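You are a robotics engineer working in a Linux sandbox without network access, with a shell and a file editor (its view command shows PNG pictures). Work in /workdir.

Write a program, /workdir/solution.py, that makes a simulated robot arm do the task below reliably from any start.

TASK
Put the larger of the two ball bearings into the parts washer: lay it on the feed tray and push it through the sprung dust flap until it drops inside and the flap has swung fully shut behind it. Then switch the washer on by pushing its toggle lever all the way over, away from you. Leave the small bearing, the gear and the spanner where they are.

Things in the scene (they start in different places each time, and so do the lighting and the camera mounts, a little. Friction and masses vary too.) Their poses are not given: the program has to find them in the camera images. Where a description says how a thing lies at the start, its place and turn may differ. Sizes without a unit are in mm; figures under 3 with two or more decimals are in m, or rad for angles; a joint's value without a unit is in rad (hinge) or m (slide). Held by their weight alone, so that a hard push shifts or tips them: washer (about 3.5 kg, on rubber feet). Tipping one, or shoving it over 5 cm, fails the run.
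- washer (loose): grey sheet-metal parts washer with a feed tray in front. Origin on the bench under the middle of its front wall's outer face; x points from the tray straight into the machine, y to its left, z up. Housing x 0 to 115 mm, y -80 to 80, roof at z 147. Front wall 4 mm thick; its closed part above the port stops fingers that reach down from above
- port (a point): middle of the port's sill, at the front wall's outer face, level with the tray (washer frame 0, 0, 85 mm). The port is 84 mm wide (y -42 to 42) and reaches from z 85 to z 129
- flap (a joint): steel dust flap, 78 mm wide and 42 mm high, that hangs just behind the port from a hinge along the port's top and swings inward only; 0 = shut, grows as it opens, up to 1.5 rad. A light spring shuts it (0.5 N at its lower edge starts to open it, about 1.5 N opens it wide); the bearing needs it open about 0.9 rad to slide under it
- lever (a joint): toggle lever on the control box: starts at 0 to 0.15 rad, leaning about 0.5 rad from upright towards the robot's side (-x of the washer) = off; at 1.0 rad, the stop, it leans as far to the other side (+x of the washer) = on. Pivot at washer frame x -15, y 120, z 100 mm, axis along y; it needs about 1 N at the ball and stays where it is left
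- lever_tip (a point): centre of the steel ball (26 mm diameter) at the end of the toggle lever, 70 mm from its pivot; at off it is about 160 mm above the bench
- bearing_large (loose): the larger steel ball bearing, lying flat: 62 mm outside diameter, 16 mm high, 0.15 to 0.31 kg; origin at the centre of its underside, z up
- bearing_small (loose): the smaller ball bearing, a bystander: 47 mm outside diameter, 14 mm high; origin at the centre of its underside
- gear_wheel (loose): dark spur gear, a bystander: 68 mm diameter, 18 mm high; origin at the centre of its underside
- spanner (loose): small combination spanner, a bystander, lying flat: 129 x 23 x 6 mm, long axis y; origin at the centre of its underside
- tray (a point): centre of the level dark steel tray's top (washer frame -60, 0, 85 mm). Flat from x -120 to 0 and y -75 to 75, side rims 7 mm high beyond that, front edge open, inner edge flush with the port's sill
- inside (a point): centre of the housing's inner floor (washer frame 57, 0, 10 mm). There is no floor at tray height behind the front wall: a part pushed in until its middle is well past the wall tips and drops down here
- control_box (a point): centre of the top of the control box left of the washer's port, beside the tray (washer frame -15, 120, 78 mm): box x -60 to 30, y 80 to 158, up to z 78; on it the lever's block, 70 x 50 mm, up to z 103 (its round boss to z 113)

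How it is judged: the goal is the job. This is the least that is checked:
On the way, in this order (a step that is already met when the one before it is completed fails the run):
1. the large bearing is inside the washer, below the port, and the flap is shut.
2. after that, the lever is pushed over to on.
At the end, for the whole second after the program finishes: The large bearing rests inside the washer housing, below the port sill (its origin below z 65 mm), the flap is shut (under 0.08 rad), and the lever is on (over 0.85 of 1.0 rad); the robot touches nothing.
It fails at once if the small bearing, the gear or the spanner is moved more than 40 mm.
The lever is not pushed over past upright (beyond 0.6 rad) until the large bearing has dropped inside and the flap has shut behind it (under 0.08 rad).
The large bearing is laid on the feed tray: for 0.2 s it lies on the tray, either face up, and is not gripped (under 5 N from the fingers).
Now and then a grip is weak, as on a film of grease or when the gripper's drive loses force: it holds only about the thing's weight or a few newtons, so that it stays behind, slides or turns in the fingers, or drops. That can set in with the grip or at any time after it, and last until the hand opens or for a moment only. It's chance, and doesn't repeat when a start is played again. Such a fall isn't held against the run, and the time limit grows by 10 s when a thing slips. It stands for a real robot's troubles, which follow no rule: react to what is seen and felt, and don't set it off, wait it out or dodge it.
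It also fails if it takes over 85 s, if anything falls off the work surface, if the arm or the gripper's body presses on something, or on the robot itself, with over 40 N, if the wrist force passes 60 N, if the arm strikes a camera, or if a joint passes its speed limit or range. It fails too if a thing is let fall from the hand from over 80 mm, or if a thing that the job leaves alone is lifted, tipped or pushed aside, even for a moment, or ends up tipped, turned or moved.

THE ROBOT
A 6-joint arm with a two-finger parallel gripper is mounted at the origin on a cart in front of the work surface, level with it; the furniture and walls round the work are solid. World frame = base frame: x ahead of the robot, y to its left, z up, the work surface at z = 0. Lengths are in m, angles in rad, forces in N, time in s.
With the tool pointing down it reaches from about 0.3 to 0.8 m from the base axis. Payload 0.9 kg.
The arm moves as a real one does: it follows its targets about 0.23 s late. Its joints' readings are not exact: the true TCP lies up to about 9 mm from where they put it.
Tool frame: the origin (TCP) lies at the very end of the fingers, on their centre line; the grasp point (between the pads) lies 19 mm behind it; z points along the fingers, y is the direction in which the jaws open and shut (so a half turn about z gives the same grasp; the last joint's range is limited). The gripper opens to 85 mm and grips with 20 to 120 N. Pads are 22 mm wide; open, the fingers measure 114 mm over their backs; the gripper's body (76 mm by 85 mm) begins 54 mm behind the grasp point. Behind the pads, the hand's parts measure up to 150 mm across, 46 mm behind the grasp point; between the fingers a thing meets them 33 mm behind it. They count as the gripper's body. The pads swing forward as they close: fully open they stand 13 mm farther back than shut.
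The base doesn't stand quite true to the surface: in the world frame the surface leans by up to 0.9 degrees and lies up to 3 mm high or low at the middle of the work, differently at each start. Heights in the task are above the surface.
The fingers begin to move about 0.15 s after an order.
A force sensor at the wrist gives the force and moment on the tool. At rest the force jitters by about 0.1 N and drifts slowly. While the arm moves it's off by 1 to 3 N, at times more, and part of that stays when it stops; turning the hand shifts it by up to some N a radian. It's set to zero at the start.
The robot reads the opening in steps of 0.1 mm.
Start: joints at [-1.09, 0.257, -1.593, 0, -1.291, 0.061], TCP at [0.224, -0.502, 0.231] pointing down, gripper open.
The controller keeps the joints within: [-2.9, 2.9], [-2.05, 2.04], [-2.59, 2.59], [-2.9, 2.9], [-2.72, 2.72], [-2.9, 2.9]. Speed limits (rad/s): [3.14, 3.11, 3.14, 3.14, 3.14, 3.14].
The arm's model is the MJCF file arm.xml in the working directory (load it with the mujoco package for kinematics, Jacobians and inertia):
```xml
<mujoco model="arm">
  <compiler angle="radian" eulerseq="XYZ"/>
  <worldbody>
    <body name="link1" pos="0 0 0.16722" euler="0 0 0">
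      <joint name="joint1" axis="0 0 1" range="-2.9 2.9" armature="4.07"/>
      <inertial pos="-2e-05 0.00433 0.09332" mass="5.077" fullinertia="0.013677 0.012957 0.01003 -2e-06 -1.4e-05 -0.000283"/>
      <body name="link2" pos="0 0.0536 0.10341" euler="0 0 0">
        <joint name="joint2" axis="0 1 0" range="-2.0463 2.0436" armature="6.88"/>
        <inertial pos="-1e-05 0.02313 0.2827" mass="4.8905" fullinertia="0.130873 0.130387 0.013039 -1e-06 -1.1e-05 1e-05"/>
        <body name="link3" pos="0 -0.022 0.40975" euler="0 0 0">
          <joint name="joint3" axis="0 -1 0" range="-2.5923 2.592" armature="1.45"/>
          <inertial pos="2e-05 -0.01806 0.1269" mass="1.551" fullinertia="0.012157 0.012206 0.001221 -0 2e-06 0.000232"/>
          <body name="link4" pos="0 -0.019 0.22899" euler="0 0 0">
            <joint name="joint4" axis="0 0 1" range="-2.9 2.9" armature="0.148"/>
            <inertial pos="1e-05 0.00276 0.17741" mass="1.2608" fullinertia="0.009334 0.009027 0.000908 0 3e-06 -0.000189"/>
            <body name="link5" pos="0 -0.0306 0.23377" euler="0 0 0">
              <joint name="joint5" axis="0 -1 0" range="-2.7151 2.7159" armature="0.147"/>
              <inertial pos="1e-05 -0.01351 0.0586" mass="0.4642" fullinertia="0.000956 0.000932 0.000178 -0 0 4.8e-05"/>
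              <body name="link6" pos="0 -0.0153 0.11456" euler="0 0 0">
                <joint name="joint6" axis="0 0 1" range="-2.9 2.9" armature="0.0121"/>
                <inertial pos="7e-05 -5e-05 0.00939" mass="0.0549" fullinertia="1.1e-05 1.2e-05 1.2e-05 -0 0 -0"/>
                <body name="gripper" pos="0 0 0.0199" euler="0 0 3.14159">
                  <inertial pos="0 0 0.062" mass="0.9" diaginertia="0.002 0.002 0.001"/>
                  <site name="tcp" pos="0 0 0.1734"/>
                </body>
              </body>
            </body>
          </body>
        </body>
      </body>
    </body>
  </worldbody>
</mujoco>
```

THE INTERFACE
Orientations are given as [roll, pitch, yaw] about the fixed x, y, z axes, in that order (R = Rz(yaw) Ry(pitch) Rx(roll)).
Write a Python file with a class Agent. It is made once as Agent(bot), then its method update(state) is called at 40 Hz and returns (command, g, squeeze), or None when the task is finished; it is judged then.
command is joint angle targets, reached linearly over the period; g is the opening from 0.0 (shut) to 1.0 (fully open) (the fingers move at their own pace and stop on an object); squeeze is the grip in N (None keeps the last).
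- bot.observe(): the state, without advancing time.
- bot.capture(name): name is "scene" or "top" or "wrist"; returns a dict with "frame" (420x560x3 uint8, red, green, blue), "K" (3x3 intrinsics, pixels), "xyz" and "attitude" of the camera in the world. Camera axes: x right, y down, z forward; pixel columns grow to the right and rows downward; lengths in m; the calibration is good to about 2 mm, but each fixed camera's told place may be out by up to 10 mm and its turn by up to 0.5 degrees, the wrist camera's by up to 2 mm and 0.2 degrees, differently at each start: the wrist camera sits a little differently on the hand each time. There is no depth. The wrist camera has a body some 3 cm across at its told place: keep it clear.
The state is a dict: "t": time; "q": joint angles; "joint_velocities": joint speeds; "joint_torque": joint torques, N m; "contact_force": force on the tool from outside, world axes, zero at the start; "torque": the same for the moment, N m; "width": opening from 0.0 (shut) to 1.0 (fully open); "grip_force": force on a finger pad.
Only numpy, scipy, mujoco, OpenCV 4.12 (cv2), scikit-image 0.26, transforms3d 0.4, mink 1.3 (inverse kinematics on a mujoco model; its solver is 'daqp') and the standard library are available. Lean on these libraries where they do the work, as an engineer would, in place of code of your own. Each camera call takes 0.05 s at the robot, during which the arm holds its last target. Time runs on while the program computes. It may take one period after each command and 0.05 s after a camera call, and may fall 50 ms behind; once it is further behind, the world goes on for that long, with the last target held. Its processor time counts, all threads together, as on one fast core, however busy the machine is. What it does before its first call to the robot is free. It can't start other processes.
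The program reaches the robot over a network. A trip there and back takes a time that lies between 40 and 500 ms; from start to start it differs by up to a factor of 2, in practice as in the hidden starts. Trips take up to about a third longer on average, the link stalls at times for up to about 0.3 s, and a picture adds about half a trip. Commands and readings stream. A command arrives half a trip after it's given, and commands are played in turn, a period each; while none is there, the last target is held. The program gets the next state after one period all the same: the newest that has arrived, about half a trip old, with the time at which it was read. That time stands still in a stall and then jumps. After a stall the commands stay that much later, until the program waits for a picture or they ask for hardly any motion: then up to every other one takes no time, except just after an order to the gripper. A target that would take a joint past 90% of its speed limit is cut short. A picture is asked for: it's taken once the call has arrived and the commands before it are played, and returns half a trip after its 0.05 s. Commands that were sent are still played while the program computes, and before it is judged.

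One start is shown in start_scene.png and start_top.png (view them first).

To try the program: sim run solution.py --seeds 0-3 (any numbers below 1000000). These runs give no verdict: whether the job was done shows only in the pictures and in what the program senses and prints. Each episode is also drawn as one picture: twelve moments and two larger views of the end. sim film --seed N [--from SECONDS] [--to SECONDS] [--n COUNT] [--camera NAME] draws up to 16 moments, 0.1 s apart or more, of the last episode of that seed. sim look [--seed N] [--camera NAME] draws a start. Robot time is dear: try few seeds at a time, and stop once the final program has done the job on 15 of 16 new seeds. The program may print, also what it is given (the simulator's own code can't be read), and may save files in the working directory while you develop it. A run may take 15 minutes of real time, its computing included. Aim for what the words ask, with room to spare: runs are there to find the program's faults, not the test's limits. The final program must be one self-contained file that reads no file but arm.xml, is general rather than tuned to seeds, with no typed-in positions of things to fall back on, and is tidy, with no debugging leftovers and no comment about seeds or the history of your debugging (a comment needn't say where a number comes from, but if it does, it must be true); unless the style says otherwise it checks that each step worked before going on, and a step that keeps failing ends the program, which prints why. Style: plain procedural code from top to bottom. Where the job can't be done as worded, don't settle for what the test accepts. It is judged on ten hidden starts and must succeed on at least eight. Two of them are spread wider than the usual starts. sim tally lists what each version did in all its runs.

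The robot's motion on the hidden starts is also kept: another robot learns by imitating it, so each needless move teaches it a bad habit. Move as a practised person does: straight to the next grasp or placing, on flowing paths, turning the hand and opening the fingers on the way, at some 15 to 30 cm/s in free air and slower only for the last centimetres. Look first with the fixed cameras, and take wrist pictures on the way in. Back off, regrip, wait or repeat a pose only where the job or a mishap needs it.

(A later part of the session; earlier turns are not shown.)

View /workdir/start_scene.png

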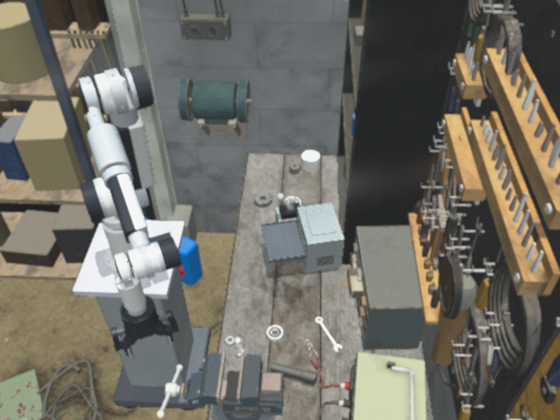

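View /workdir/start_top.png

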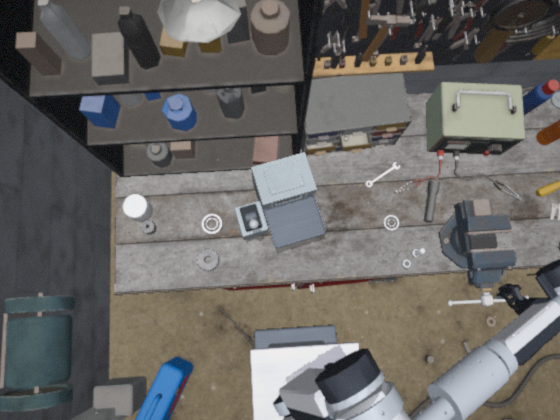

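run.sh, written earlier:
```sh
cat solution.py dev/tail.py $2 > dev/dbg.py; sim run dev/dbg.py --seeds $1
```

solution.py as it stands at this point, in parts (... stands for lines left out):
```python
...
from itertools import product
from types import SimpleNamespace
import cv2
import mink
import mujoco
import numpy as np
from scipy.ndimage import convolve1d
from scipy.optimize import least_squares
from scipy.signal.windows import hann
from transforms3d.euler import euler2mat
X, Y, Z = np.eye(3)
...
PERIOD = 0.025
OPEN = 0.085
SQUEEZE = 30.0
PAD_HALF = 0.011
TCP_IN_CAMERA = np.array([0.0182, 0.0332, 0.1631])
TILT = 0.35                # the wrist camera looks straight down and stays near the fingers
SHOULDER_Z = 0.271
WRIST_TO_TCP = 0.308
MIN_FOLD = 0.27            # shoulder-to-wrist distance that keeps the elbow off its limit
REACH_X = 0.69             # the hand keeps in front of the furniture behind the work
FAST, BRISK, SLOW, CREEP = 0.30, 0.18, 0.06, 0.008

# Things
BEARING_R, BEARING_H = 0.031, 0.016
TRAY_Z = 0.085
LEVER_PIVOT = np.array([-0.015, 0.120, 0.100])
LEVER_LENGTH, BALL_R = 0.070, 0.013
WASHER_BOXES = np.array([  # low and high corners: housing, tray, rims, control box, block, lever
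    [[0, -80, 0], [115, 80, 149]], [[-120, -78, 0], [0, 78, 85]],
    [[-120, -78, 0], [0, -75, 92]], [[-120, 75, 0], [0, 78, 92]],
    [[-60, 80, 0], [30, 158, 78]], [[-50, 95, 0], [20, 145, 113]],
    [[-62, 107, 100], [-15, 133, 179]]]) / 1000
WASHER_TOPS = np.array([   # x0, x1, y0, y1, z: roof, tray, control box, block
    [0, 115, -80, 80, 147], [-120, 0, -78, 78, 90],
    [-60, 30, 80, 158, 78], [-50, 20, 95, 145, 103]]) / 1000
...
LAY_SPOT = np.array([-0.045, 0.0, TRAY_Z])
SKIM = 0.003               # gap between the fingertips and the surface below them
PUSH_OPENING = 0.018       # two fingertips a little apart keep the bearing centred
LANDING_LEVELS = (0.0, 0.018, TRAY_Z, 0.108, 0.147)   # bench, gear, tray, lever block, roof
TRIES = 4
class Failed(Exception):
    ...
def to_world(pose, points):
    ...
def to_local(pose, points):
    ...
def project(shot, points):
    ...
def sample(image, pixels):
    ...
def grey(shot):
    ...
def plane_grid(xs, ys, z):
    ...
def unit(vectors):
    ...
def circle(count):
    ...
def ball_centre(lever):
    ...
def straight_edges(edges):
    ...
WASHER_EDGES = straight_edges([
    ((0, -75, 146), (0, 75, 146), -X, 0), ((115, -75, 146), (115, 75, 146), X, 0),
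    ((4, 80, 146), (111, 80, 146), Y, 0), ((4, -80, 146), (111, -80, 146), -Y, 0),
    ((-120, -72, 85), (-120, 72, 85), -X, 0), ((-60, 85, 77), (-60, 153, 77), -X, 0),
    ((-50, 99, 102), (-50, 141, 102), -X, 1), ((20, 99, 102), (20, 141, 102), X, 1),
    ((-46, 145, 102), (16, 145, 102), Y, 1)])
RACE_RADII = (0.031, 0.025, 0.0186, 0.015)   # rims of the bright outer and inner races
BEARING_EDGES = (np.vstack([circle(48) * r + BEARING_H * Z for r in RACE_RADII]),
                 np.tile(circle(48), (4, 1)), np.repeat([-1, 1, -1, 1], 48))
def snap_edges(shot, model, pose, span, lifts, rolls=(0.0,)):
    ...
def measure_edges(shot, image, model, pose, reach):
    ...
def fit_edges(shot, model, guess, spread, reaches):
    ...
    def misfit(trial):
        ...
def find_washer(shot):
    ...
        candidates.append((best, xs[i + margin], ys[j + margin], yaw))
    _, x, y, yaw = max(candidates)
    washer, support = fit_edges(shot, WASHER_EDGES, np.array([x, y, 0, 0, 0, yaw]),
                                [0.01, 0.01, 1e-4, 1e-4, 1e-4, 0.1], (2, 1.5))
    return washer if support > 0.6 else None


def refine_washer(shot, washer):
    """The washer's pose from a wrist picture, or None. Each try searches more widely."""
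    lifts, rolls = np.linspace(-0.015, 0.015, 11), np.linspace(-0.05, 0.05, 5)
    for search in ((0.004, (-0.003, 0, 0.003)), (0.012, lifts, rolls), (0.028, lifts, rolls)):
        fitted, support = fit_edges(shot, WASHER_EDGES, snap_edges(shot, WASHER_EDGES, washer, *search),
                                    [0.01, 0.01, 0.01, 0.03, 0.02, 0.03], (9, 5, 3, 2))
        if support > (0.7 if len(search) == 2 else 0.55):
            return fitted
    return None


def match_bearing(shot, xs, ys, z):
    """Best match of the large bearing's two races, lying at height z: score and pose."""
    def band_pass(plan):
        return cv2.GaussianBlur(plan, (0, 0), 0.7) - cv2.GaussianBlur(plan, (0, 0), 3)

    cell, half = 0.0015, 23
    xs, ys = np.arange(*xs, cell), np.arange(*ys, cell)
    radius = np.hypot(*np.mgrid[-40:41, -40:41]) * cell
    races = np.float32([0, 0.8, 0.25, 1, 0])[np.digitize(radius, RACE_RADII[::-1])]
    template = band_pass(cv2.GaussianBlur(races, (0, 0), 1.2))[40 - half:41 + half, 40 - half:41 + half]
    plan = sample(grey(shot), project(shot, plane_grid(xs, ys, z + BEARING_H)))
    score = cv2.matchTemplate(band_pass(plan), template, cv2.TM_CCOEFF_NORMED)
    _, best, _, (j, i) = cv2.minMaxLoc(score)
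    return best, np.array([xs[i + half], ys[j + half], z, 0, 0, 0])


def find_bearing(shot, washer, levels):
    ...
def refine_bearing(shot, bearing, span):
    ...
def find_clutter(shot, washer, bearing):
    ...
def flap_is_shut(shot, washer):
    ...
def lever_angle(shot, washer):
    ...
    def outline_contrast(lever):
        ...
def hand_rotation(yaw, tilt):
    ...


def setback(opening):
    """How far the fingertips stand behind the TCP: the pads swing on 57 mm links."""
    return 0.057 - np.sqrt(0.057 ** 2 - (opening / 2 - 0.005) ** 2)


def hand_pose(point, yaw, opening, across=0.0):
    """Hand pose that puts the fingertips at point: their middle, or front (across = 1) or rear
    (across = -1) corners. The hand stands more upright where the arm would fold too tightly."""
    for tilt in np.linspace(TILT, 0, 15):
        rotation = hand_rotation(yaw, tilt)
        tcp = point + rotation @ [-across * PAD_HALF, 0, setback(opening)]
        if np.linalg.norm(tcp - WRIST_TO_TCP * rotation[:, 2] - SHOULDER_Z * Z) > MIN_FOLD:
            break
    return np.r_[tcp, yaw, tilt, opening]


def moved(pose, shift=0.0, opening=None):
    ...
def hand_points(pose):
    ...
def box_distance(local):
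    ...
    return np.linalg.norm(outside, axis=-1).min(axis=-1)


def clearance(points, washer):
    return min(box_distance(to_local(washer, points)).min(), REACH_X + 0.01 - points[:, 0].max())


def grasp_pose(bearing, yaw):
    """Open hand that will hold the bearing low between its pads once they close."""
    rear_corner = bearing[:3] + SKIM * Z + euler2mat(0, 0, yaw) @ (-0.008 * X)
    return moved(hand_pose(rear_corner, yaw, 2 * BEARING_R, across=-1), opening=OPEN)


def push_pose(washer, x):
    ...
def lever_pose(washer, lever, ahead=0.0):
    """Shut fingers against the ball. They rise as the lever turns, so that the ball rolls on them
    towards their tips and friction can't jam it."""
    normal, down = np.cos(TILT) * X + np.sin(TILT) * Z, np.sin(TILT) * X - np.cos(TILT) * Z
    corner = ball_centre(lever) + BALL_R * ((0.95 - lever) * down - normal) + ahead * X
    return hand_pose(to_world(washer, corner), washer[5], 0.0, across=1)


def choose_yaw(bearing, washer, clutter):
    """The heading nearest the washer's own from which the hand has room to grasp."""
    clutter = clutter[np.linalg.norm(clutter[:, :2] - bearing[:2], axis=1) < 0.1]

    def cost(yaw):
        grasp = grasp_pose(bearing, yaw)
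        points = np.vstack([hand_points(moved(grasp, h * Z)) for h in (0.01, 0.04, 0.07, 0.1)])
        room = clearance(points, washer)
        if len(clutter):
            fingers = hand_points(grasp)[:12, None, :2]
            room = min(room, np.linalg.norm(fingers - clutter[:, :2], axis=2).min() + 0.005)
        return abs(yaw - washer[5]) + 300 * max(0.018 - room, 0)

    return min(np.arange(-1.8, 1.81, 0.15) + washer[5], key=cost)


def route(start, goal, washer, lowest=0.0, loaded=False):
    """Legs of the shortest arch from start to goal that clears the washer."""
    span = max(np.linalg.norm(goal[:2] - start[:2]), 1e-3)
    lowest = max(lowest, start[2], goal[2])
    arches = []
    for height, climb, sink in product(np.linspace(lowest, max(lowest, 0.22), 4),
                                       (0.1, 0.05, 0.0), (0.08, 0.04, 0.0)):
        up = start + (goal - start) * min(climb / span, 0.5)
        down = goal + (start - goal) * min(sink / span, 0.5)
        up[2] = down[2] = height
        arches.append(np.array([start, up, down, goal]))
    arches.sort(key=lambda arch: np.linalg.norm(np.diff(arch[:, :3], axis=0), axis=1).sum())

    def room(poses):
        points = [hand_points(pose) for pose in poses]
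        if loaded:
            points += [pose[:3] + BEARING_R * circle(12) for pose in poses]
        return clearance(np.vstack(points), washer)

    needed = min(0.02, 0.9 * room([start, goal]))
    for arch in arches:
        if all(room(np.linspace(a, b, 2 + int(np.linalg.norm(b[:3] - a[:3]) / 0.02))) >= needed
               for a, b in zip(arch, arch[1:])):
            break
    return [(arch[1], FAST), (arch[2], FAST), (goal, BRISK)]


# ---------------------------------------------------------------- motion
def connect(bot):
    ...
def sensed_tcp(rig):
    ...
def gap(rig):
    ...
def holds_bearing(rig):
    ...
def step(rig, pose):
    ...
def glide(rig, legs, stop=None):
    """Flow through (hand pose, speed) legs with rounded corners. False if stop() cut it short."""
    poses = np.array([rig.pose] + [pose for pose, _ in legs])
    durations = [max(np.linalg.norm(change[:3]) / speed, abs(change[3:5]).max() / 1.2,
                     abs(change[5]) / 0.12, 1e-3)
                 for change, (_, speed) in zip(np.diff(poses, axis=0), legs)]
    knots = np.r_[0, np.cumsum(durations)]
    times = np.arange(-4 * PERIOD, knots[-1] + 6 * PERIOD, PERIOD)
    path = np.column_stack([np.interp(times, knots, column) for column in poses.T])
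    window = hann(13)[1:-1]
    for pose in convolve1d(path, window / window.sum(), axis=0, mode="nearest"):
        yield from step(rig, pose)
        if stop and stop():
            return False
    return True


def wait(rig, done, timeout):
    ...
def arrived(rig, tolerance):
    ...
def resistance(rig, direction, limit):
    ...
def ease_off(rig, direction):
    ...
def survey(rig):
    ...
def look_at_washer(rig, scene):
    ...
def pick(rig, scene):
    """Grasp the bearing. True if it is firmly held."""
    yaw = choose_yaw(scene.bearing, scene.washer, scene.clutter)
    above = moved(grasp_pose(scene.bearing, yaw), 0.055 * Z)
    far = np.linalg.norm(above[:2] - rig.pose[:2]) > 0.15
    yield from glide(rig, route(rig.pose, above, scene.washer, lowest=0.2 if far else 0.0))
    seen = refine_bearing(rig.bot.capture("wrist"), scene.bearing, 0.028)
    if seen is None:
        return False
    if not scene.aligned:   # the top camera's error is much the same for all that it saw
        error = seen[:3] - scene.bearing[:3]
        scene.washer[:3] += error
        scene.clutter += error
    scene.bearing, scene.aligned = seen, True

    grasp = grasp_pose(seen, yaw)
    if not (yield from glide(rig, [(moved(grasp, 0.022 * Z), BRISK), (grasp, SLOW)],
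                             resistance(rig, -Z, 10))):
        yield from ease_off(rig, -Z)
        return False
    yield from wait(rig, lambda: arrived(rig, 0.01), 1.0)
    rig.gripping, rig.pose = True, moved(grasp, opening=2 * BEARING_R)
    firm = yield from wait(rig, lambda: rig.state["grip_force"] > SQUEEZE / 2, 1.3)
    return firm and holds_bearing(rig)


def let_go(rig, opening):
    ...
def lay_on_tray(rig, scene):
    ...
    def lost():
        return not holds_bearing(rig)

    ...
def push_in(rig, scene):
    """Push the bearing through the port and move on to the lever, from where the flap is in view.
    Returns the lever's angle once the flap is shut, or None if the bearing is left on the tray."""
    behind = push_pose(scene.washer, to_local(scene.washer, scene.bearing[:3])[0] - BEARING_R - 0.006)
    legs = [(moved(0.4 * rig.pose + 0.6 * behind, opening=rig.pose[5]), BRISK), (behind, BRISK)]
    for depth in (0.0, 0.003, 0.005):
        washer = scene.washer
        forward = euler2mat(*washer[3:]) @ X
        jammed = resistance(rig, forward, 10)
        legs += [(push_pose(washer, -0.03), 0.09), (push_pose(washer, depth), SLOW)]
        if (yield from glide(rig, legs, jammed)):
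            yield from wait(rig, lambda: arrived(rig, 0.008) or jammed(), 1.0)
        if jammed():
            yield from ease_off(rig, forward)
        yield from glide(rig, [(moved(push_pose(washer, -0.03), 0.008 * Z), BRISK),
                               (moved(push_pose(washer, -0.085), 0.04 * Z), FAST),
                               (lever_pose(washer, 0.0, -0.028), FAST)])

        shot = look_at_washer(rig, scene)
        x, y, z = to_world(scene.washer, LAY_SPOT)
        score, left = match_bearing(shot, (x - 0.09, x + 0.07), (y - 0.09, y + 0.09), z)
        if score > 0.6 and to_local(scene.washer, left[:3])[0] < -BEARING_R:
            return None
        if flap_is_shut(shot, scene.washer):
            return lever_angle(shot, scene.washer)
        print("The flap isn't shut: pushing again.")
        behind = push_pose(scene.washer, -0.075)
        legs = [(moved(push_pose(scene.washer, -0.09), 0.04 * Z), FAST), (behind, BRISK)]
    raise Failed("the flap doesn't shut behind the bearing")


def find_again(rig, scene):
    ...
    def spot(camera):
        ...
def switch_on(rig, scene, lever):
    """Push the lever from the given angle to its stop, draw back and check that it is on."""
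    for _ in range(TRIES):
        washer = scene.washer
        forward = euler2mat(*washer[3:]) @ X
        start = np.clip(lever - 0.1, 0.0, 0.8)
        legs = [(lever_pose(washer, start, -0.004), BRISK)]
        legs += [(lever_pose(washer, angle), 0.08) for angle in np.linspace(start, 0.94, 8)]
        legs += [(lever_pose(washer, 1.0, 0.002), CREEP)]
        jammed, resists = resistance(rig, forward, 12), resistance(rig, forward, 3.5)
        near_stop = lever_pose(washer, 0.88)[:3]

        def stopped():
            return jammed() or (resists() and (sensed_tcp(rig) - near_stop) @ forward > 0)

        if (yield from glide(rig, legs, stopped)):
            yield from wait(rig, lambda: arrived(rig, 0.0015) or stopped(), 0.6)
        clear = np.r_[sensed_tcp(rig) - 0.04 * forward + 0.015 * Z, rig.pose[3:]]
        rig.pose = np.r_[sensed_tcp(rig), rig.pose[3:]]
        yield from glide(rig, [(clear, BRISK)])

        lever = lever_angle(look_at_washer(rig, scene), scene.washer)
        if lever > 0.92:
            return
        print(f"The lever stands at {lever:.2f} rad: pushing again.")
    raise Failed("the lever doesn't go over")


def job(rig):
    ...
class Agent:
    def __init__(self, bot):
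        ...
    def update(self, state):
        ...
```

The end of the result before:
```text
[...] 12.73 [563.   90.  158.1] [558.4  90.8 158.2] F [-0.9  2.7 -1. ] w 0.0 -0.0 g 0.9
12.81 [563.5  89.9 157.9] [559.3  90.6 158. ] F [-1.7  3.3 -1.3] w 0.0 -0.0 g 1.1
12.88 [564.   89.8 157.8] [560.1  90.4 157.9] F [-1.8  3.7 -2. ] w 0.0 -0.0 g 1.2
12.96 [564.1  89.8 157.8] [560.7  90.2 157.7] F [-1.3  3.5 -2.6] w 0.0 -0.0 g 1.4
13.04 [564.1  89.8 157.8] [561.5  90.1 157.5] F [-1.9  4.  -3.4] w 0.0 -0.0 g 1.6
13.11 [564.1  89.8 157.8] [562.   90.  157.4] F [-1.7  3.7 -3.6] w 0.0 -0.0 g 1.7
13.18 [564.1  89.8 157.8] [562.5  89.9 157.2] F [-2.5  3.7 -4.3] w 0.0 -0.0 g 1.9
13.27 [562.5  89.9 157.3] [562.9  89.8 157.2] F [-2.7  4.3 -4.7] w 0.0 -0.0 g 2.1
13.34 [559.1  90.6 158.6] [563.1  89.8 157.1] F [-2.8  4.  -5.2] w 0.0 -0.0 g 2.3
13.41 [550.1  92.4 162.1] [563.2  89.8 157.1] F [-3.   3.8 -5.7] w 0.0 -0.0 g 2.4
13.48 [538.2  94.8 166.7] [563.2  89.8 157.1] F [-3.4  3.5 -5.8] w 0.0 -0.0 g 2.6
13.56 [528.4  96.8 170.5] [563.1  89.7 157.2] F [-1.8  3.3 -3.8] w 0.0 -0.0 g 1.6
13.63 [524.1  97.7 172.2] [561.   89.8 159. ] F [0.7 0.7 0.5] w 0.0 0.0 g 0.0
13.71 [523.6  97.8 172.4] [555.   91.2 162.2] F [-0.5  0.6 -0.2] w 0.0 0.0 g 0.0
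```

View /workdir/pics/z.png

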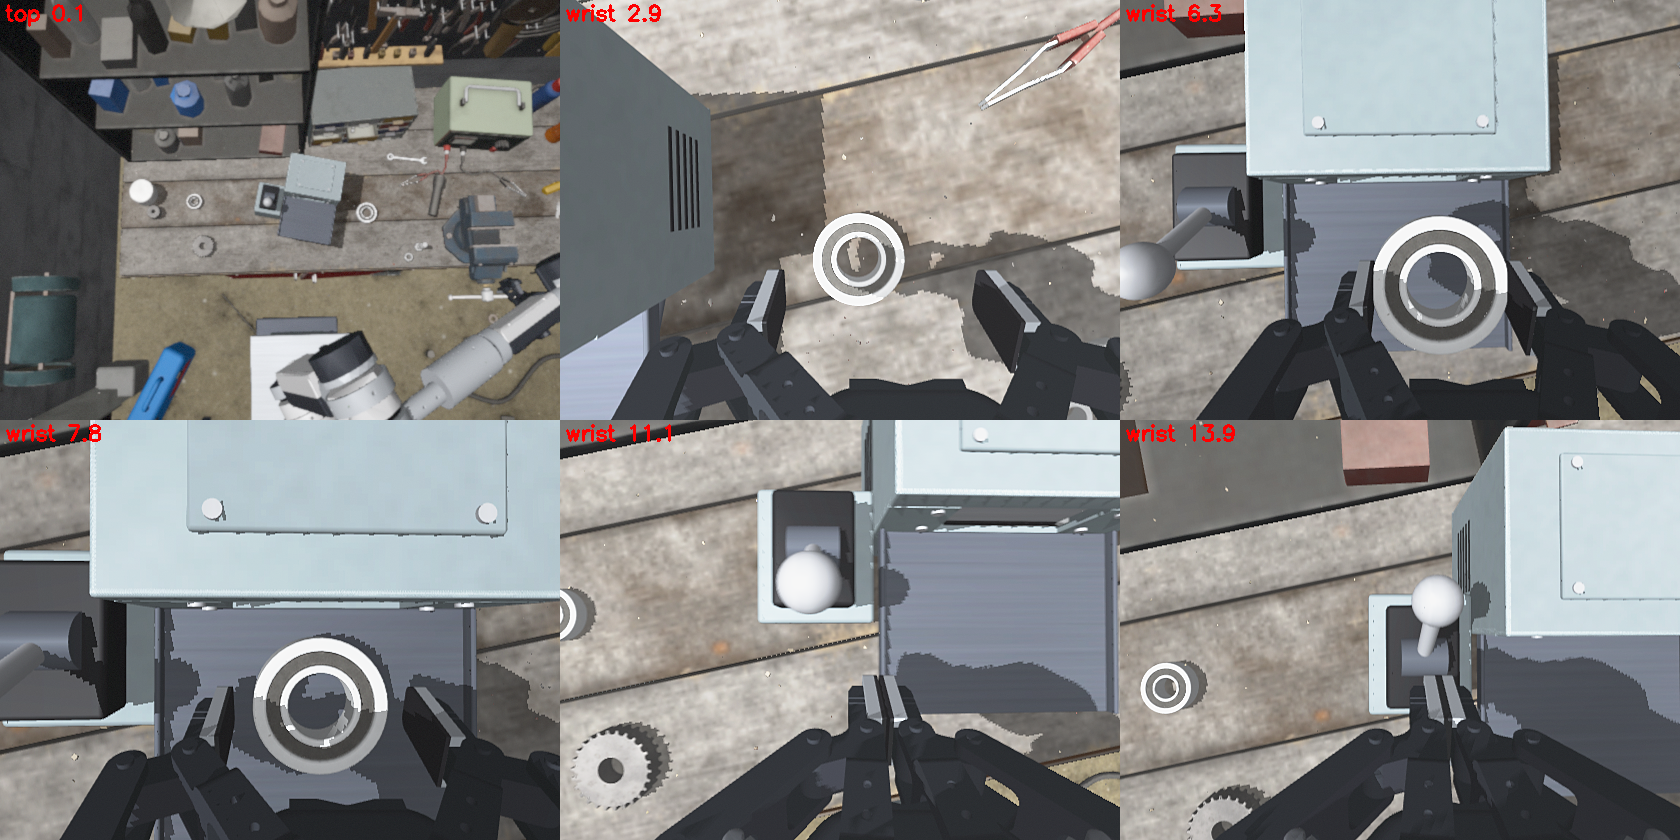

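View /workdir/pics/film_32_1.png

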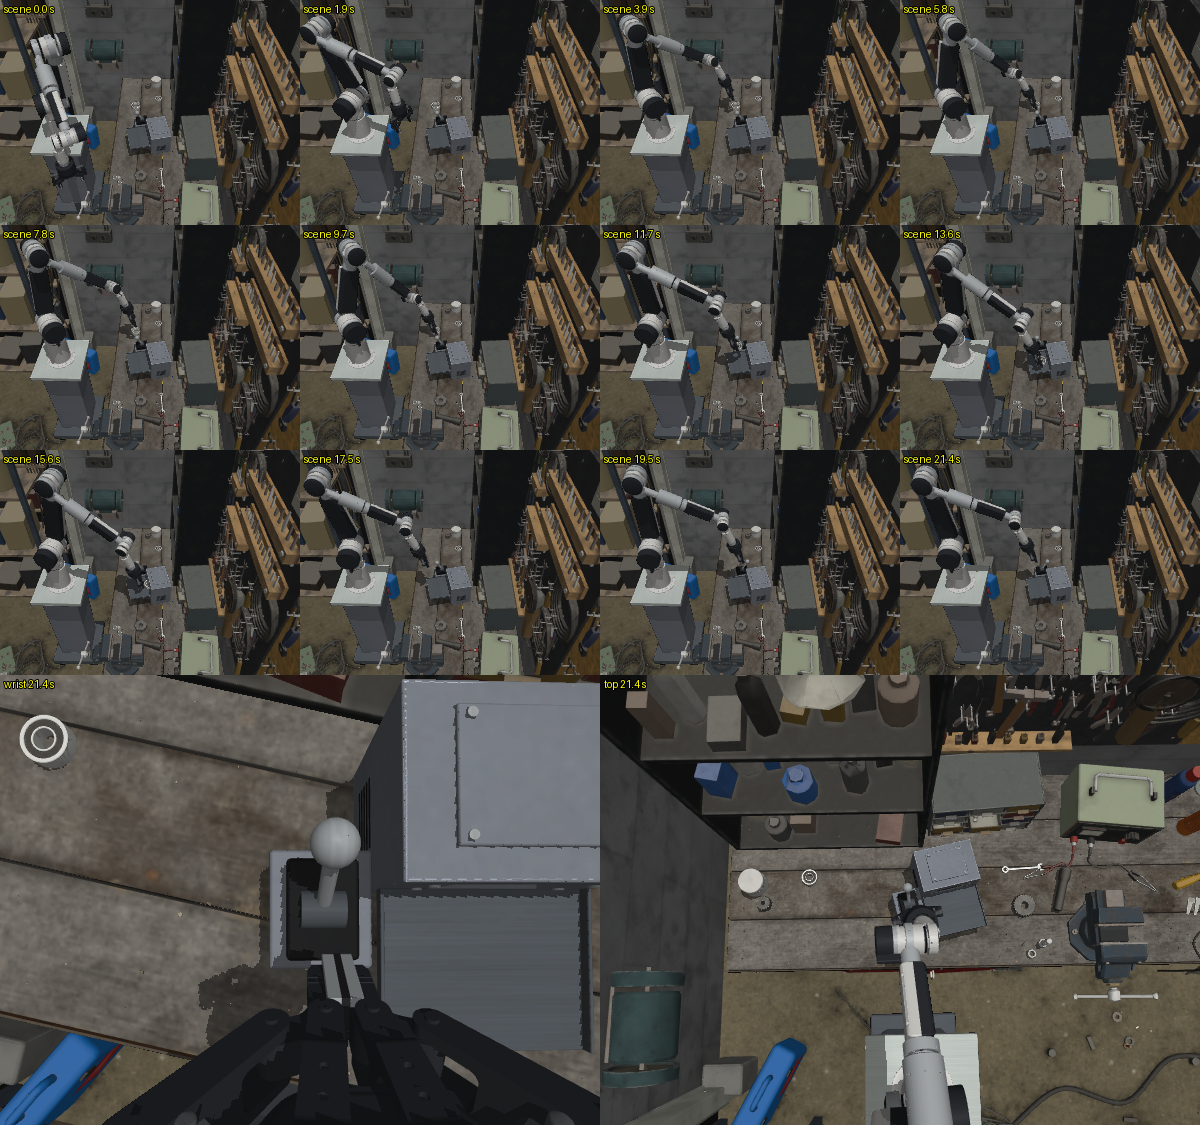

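```bash
cd /workdir; python - <<'E'
s=open('solution.py').read()
def rep(a,b):
    global s
    assert s.count(a)==1,a
    s=s.replace(a,b)
a=s.index('def refine_washer');b=s.index('def match_bearing')
s=s[:a]+'''def refine_washer(shot, washer):
    """The washer's pose from a wrist picture, or None."""
    for span in (0.012, 0.028):
        guess = snap_edges(shot, WASHER_EDGES, washer, span, np.linspace(-0.015, 0.015, 11),
                           np.linspace(-0.05, 0.05, 5))
        fitted, support = fit_edges(shot, WASHER_EDGES, guess, [0.01, 0.01, 0.01, 0.03, 0.02, 0.03],
                                    (9, 5, 3, 2))
        if support > 0.55:
            return fitted
    return None


'''+s[b:]
rep('''They rise as the lever turns, so that the ball rolls on them
    towards their tips and friction can't jam it."""''','''They rise faster than the ball while it climbs and then
    sink with it, so that the pads' friction helps the lever round and can't jam it."""''')
rep("    corner = ball_centre(lever) + BALL_R * ((0.95 - lever) * down - normal) + ahead * X",
    "    overlap = 0.002 + BALL_R * max(0.45 - lever, 0)\n    corner = ball_centre(lever) - BALL_R * normal + overlap * down + ahead * X")
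rep("legs += [(lever_pose(washer, 1.0, 0.002), CREEP)]","legs += [(lever_pose(washer, 1.03), CREEP)]")
rep('lever = lever_angle(look_at_washer(rig, scene), scene.washer)','lever = lever_angle(rig.bot.capture("wrist"), washer)')
rep('''pushing again.")
    raise Failed("the lever''','''pushing again.")
        yield from glide(rig, [(lever_pose(washer, 0.0, -0.028), BRISK)])
        lever = lever_angle(look_at_washer(rig, scene), scene.washer)
    raise Failed("the lever''')
rep("        return not holds_bearing(rig)\n","        return not holds_bearing(rig) and rig.state[\"grip_force\"] < SQUEEZE / 4\n")
rep('''            fingers = hand_points(grasp)[:12, None, :2]
            room = min(room, np.linalg.norm(fingers - clutter[:, :2], axis=2).min() + 0.005)
''','''            apart = np.linalg.norm(hand_points(grasp)[:24, None, :2] - clutter[:, :2], axis=2)
            fingers, knuckles = apart[:12].min(), apart[12:].min()   # knuckles pass over most things
            room = min(room, fingers + 0.005, knuckles + 0.013)
''')
rep("np.arange(-1.8, 1.81, 0.15)","np.arange(-1.65, 1.66, 0.15)")
open('solution.py','w').write(s)
E
cat > dev/kin.py <<'E'
import sys;sys.path.insert(0,'.')
from solution import *
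import solution as S
np.set_printoptions(precision=2,suppress=True,linewidth=200)
rng=np.random.default_rng(0)
class B:
    def observe(s): return {'q':[-1.09,0.257,-1.593,0,-1.291,0.061]}
n=0;W=[]
while n<150:
    w=np.array([rng.uniform(.41,.6),rng.uniform(-.2,.17),0,0,0,rng.uniform(-.45,.45)]);b=np.array([rng.uniform(.37,.65),rng.uniform(-.36,.45),0,0,0,0])
    if box_distance(to_local(w,b[:3]))<.047 or to_world(w,[[.115,.08,0],[.115,-.08,0]])[:,0].max()>.71: continue
    n+=1;r=connect(B());yaw=choose_yaw(b,w,np.zeros((0,3)));g=grasp_pose(b,yaw);Q=[];E=[];C=[];XM=[]
    def go(legs,chk=True):
        for q,_,_ in glide(r,legs):
            r.state={'q':q};Q.append(q);E.append(np.linalg.norm(sensed_tcp(r)-r.pose[:3]));hp=hand_points(r.pose);XM.append(hp[:,0].max())
            if chk: C.append(box_distance(to_local(w,hp)).min())
    go(route(r.pose,moved(g,.055*Z),w,.2));go([(g,SLOW)]);r.pose=moved(g,opening=.062);l=moved(r.pose,.03*Z)
    ab=np.r_[to_world(w,LAY_SPOT+[-.01,0,.055]),w[5],r.pose[4:]];go([(l,BRISK)]+route(l,ab,w,loaded=True))
    go([(np.r_[to_world(w,LAY_SPOT+[.005,0,.001]),ab[3:]],SLOW)],0);go([(push_pose(w,-.082),BRISK),(push_pose(w,0),SLOW)],0)
    go([(moved(push_pose(w,-.03),.008*Z),BRISK),(moved(push_pose(w,-.085),.04*Z),FAST)],0);go([(lever_pose(w,0,-.028),FAST)])
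    go([(lever_pose(w,a),.08) for a in np.linspace(0,1,8)],0)
    Q=np.array(Q);v=abs(np.diff(Q,axis=0)).max()/PERIOD
    row=[max(E)*1e3,min(C)*1e3,max(XM),v,Q[:,2].min(),Q[:,4].max(),abs(Q[:,5]).max(),abs(Q[:,3]).max()];W.append(row)
    if row[0]>1 or row[1]<10 or v>2 or row[2]>.695 or row[4]<-2.54: print(w[[0,1,5]],b[:2],'%.2f'%(yaw-w[5]),np.array(row))
print(np.min(W,0),np.max(W,0))
E
python dev/kin.py
```

```text
[0.44 0.12 0.04] [ 0.45 -0.02] 1.05 [ 3.1  13.78  0.52  2.2  -2.5  -0.52  1.71  0.55]
[0.52 0.01 0.28] [ 0.53 -0.13] 1.20 [ 0.09 20.15  0.6   2.11 -2.35 -0.54  2.09  0.41]
[0.56 0.05 0.41] [0.63 0.25] -0.75 [ 0.18 17.25  0.68  2.2  -2.25 -0.58  1.22  0.46]
[ 0.47 -0.13  0.16] [0.42 0.11] -0.60 [ 0.63 19.17  0.5   2.2  -2.43 -0.43  1.57  0.71]
[ 0.44 -0.06  0.23] [0.49 0.12] -0.00 [ 0.1   0.    0.54  1.69 -2.52 -0.29  0.68  0.27]
[ 0.41  0.01 -0.28] [ 0.64 -0.27] 0.75 [ 0.19 23.74  0.68  1.89 -2.55 -0.56  1.25  0.41]
[0.57 0.09 0.35] [ 0.55 -0.07] 0.90 [ 0.32 21.49  0.62  2.2  -2.21 -0.54  1.83  0.47]
[ 0.51 -0.12  0.25] [0.42 0.11] -0.60 [ 0.79 21.28  0.54  2.2  -2.39 -0.39  1.48  0.72]
[0.49 0.03 0.17] [0.53 0.23] -1.50 [ 0.12 19.73  0.61  2.13 -2.41 -0.51  2.19  0.39]
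[ 0.54 -0.13  0.42] [0.56 0.07] -1.65 [ 2.14 16.19  0.63  2.2  -2.26 -0.7   1.94  0.49]
[ 0.42 -0.   -0.3 ] [ 0.6  -0.34] -0.00 [ 0.11 23.81  0.65  1.08 -2.55 -0.51  1.21  0.39]
[ 0.48 -0.02 -0.26] [ 0.47 -0.18] 0.75 [ 6.39 18.98  0.56  2.2  -2.45 -0.51  1.4   0.53]
[0.41 0.07 0.16] [0.55 0.2 ] -1.65 [ 0.2  14.26  0.63  2.2  -2.52 -0.52  2.25  0.41]
[ 0.52  0.09 -0.28] [ 0.46 -0.05] 0.60 [ 0.1  18.3   0.6   2.2  -2.28 -0.38  1.22  0.44]
[ 0.42  0.05 -0.25] [0.53 0.28] -0.00 [ 0.11 23.81  0.58  0.95 -2.55 -0.57  1.35  0.53]
[0.43 0.07 0.32] [0.62 0.05] -0.45 [ 0.09  1.92  0.67  1.67 -2.51 -0.41  0.54  0.27]
[ 0.46  0.08 -0.06] [ 0.65 -0.01] -0.45 [ 0.11  1.09  0.7   1.01 -2.47 -0.51  1.05  0.42]
[ 0.43  0.03 -0.21] [ 0.48 -0.22] -0.00 [ 0.12 23.84  0.53  1.2  -2.55 -0.35  1.16  0.38]
[ 0.55  0.12 -0.33] [ 0.51 -0.04] 0.60 [ 5.47 20.31  0.64  2.2  -2.17 -0.38  1.26  0.44]
[0.41 0.05 0.24] [0.46 0.33] -0.00 [ 0.1  23.71  0.51  1.77 -2.54 -0.4   0.93  0.46]
[ 0.41  0.03 -0.18] [ 0.55 -0.16] -0.15 [ 0.13 19.76  0.6   1.38 -2.54 -0.34  1.19  0.39]
[ 0.56  0.   -0.29] [ 0.48 -0.12] 0.90 [ 4.18 19.77  0.64  2.2  -2.26 -0.54  1.41  0.54]
[0.46 0.1  0.31] [0.48 0.3 ] -1.65 [ 0.1  18.72  0.55  2.03 -2.46 -0.51  2.32  0.38]
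[ 0.41  0.02 -0.36] [0.61 0.42] -0.00 [ 0.1  23.1   0.67  0.89 -2.55 -0.59  1.4   0.43]
[ 0.08  0.    0.45  0.83 -2.55 -0.7   0.29  0.13] [ 6.39 23.85  0.7   2.2  -2.16 -0.21  2.39  0.74]
```

```bash
cd /workdir; python - <<'E'
s=open('solution.py').read()
def rep(a,b):
    global s
    assert s.count(a)==1,a
    s=s.replace(a,b)
rep("def hand_pose(point, yaw, opening, across=0.0):","def hand_pose(point, yaw, opening, across=0.0, most_tilt=TILT):")
rep("np.linspace(TILT, 0, 15)","np.linspace(most_tilt, 0, 15)")
rep("REACH_X = 0.69 ","REACH_X = 0.70 ");rep("REACH_X + 0.01 -","REACH_X -")
rep("def grasp_pose(bearing, yaw):","def grasp_pose(bearing, yaw, tilt):")
rep("2 * BEARING_R, across=-1), opening=OPEN)","2 * BEARING_R, -1, tilt), opening=OPEN)")
a=s.index('def choose_yaw');b=s.index('def route(')
s=s[:a]+'''def choose_grasp(bearing, washer, clutter):
    """The yaw and tilt, nearest to those wanted at the tray, at which the hand has room to grasp."""
    clutter = clutter[np.linalg.norm(clutter[:, :2] - bearing[:2], axis=1) < 0.1]
    options = []
    for turn, tilt in product(np.arange(-1.65, 1.66, 0.15), (TILT, 0.1)):
        points = hand_points(grasp_pose(bearing, washer[5] + turn, tilt))
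        free = clearance(np.vstack([points + h * Z for h in (0.01, 0.04, 0.07, 0.1)]), washer)
        apart = np.linalg.norm(points[:24, None, :2] - clutter[:, :2], axis=2)
        fingers, knuckles = apart[:12].min(initial=1), apart[12:].min(initial=1)
        room = min(free, fingers + 0.005, knuckles + 0.013)   # knuckles pass over most things
        if free > 0.002:
            cost = abs(turn) + 5 * (TILT - tilt) + 300 * max(0.018 - room, 0)
            options.append((cost, washer[5] + turn, tilt))
    if not options:
        raise Failed("the hand has no room to grasp the bearing")
    return min(options)[1:]


'''+s[b:]
rep('''    def room(poses):
        points = [hand_points(pose) for pose in poses]''','''    def room(a, b, spacing=0.02):
        travel = np.linalg.norm(b[:3] - a[:3]) + 0.1 * abs(b[3] - a[3])
        poses = np.linspace(a, b, 2 + int(travel / spacing))
        points = [hand_points(pose) for pose in poses]''')
rep('''    needed = min(0.02, 0.9 * room([start, goal]))
    for arch in arches:
        if all(room(np.linspace(a, b, 2 + int(np.linalg.norm(b[:3] - a[:3]) / 0.02))) >= needed
               for a, b in zip(arch, arch[1:])):''','''    needed = min(0.02, 0.9 * room(start, start), 0.9 * room(goal, goal))
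    for arch in arches:
        if all(room(a, b) >= needed for a, b in zip(arch, arch[1:])):''')
rep("def room(a, b, spacing=0.02):","def room(a, b):");rep("travel / spacing","travel / 0.02")
rep("yaw = choose_yaw(scene","yaw, tilt = choose_grasp(scene");rep("grasp_pose(scene.bearing, yaw)","grasp_pose(scene.bearing, yaw, tilt)");rep("grasp_pose(seen, yaw)","grasp_pose(seen, yaw, tilt)")
rep("abs(change[3:5]).max() / 1.2,","abs(change[3:5]).max() / 1.0,")
open('solution.py','w').write(s)
k=open('dev/kin.py').read().replace("yaw=choose_yaw(b,w,np.zeros((0,3)));g=grasp_pose(b,yaw);","Q=[]\n    try: yaw,tl=choose_grasp(b,w,np.zeros((0,3)))\n    except Failed: print('noroom',to_local(w,b[:3]));continue\n    g=grasp_pose(b,yaw,tl);").replace("row[0]>1 or row[1]<10 or v>2 or row[2]>.695 or row[4]<-2.54","row[0]>1 or row[1]<12 or row[2]>.695 or tl<.3").replace("'%.2f'%(yaw-w[5])","'%.2f'%(yaw-w[5]),tl")
open('dev/kin.py','w').write(k)
E
python dev/kin.py
cat > dev/drop.py <<'E'
# fault injection: open the fingers briefly once, at a chosen point of the carry
_B=Agent
class Agent(_B):
    n=0
    def update(s,st):
        r=super().update(st)
        if r is None: return r
        sc=s.rig.scene if hasattr(s.rig,'scene') else None
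        if sc is not None and s.rig.gripping and s.n==0 and WHEN(to_local(sc.washer,s.rig.pose[:3]),s.rig.pose): s.n=1;print('INJECT',st['t'],to_local(sc.washer,s.rig.pose[:3]))
        if 0<s.n<6: s.n+=1;return r[0],.85,r[2]
        return r
_sv=survey
def survey(rig):
    rig.scene=_sv(rig);return rig.scene
E
(cat dev/drop.py; echo "WHEN=lambda l,p:l[2]>.17") > dev/d1.py
(cat dev/drop.py; echo "WHEN=lambda l,p:abs(l[1])<.01 and l[2]<.125") > dev/d2.py
cat > dev/d3.py <<'E'
_pp=push_pose
_n=[0]
def push_pose(w,x):
    if _n[0]==0 and x>=-.03:
        if x==0: _n[0]=1
        x=-.04
    return _pp(w,x)
E
sh dev/run.sh 4 dev/d1.py; sh dev/run.sh 5 dev/d2.py; sh dev/run.sh 6 dev/d3.py
```

```text
[ 0.44 -0.06  0.23] [0.49 0.12] 1.20 0.1 [ 0.1   1.64  0.57  1.69 -2.52 -0.58  1.28  0.27]
[ 0.54 -0.13  0.42] [0.56 0.07] -0.00 0.1 [ 0.09 18.89  0.63  1.29 -2.26 -0.71  1.14  0.4 ]
[ 0.48 -0.02 -0.26] [ 0.47 -0.18] 0.75 0.35 [ 1.23 18.98  0.56  2.2  -2.45 -0.51  1.4   0.53]
[0.41 0.07 0.16] [0.55 0.2 ] 0.75 0.1 [ 0.09 16.15  0.62  1.64 -2.51 -0.52  0.81  0.29]
[0.43 0.07 0.32] [0.62 0.05] 0.15 0.1 [ 0.09  4.34  0.69  1.67 -2.51 -0.53  0.48  0.18]
[ 0.46  0.08 -0.06] [ 0.65 -0.01] -0.45 0.35 [ 0.11  1.09  0.7   1.01 -2.47 -0.51  1.05  0.42]
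[ 0.55  0.12 -0.33] [ 0.51 -0.04] 0.60 0.35 [ 4.24 20.31  0.64  2.2  -2.17 -0.38  1.26  0.44]
[0.46 0.1  0.31] [0.48 0.3 ] 0.15 0.1 [ 0.1  17.8   0.55  1.51 -2.46 -0.52  0.53  0.2 ]
[0.48 0.04 0.39] [ 0.56 -0.06] 1.65 0.35 [ 0.09 11.83  0.65  1.69 -2.45 -0.55  2.39  0.39]
[ 0.08  1.09  0.45  0.83 -2.55 -0.71  0.29  0.13] [ 4.24 23.85  0.7   2.2  -2.16 -0.21  2.39  0.74]
seed 4: ran (16.53 s, 0.21 s of it while the program computed)
  peaks (forces smoothed over 0.04 s; joint_speed as a share of its limit): {'wrist_N': 9.77, 'joint_speed': 0.59}
  printed:
      fit 214 sup 1.00 [ 0.5276 -0.0698 -0.     -0.     -0.     -0.0759]
      fit 192 sup 0.99 [ 0.4523 -0.1952  0.0061 -0.0045  0.0052 -0.    ]
      fit 214 sup 0.77 [ 0.5437 -0.066   0.0046  0.0253 -0.0005 -0.0612]
      fit 192 sup 0.97 [ 0.4823 -0.0801  0.1452  0.0021  0.0136  0.    ]
      fit 192 sup 1.00 [ 0.4982 -0.0651  0.0884  0.0323 -0.0024 -0.    ]
      laid [-0.0454  0.0002  0.0838]
      fit 214 sup 0.82 [ 0.5437 -0.0644  0.0052  0.0309  0.0026 -0.0615]
      flap True 0.086 [160 161 119  49  52  62  94  99  98  99  97  94  94  93]
      lever 0.12
      lever 0.98
    Done: the bearing is in, the flap is shut and the lever is on.
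    log 295598 F>7: [(5.2, 12)]
seed 4 drawn, picture: /workdir/pics/film_33_4.png
1 run
seed 5: ran (26.56 s, 0.62 s of it while the program computed)
  peaks (forces smoothed over 0.04 s; joint_speed as a share of its limit): {'wrist_N': 14.45, 'joint_speed': 0.27}
  printed:
      fit 214 sup 0.89 [ 0.5652 -0.0008  0.      0.     -0.     -0.1217]
      fit 192 sup 1.00 [ 0.5253  0.2368  0.0053  0.0149 -0.0189  0.    ]
      fit 214 sup 0.73 [ 0.5773  0.009   0.0008  0.0451 -0.0108 -0.1032]
      fit 192 sup 0.97 [ 0.512   0.0295  0.1589  0.0173 -0.0219  0.    ]
    INJECT 8.4167 [-0.0471  0.0021  0.1219]
    The bearing slipped on its way to the port: looking again.
      fit 192 sup 0.14 [ 0.3537 -0.1458  0.1085 -0.088  -0.2812 -0.    ]
    No firm grasp of the bearing: looking again.
      fit 192 sup 1.00 [ 0.5219 -0.0173  0.0829  0.0451 -0.0212 -0.    ]
      fit 214 sup 0.75 [ 0.5765  0.009   0.001   0.0423 -0.005  -0.1048]
      fit 192 sup 0.97 [ 0.5171 -0.0028  0.1218  0.0559 -0.0183 -0.    ]
      fit 192 sup 1.00 [ 0.5307  0.0107  0.0844  0.0552 -0.0192  0.    ]
      laid [-0.0454  0.0004  0.0837]
      fit 214 sup 0.81 [ 0.5767  0.0103  0.0016  0.0504 -0.0077 -0.1043]
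      flap True 0.086 [226 211 126  35  32  49  86  90  90  90  90  90  90  87]
      lever 0.03
      lever 1.02
    Done: the bearing is in, the flap is shut and the lever is on.
    log 259350 F>7: [(5.7, 15), (9.1, 21), (16.4, 9), (24.6, 7)]
seed 5 drawn, picture: /workdir/pics/film_34_5.png
1 run
seed 6: ran (14.27 s, 0.28 s of it while the program computed)
  peaks (forces smoothed over 0.04 s; joint_speed as a share of its limit): {'wrist_N': 18.4, 'joint_speed': 0.3}
  printed:
      fit 214 sup 0.95 [ 0.5387  0.0353  0.      0.     -0.     -0.0595]
      fit 192 sup 1.00 [ 0.4813 -0.2938  0.0074 -0.0027 -0.0052  0.    ]
      fit 214 sup 0.82 [ 0.5418  0.0466  0.0065  0.0352  0.0008 -0.0546]
      fit 192 sup 0.97 [ 0.4822  0.0248  0.1525 -0.0008 -0.001   0.    ]
      fit 192 sup 1.00 [ 0.4962  0.0469  0.0903  0.0398 -0.0015 -0.    ]
      laid [-0.0456  0.0008  0.0838]
      fit 214 sup 0.80 [ 0.5409  0.0484  0.0061  0.0429  0.0088 -0.0548]
      flap True 0.087 [148 148 136  51  27  40  81  97  94  94  95  94  94  93]
      lever -0.01
      lever 0.98
    Done: the bearing is in, the flap is shut and the lever is on.
    log 280296 F>7: [(3.8, 19)]
seed 6 drawn, picture: /workdir/pics/film_35_6.png
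1 run
```

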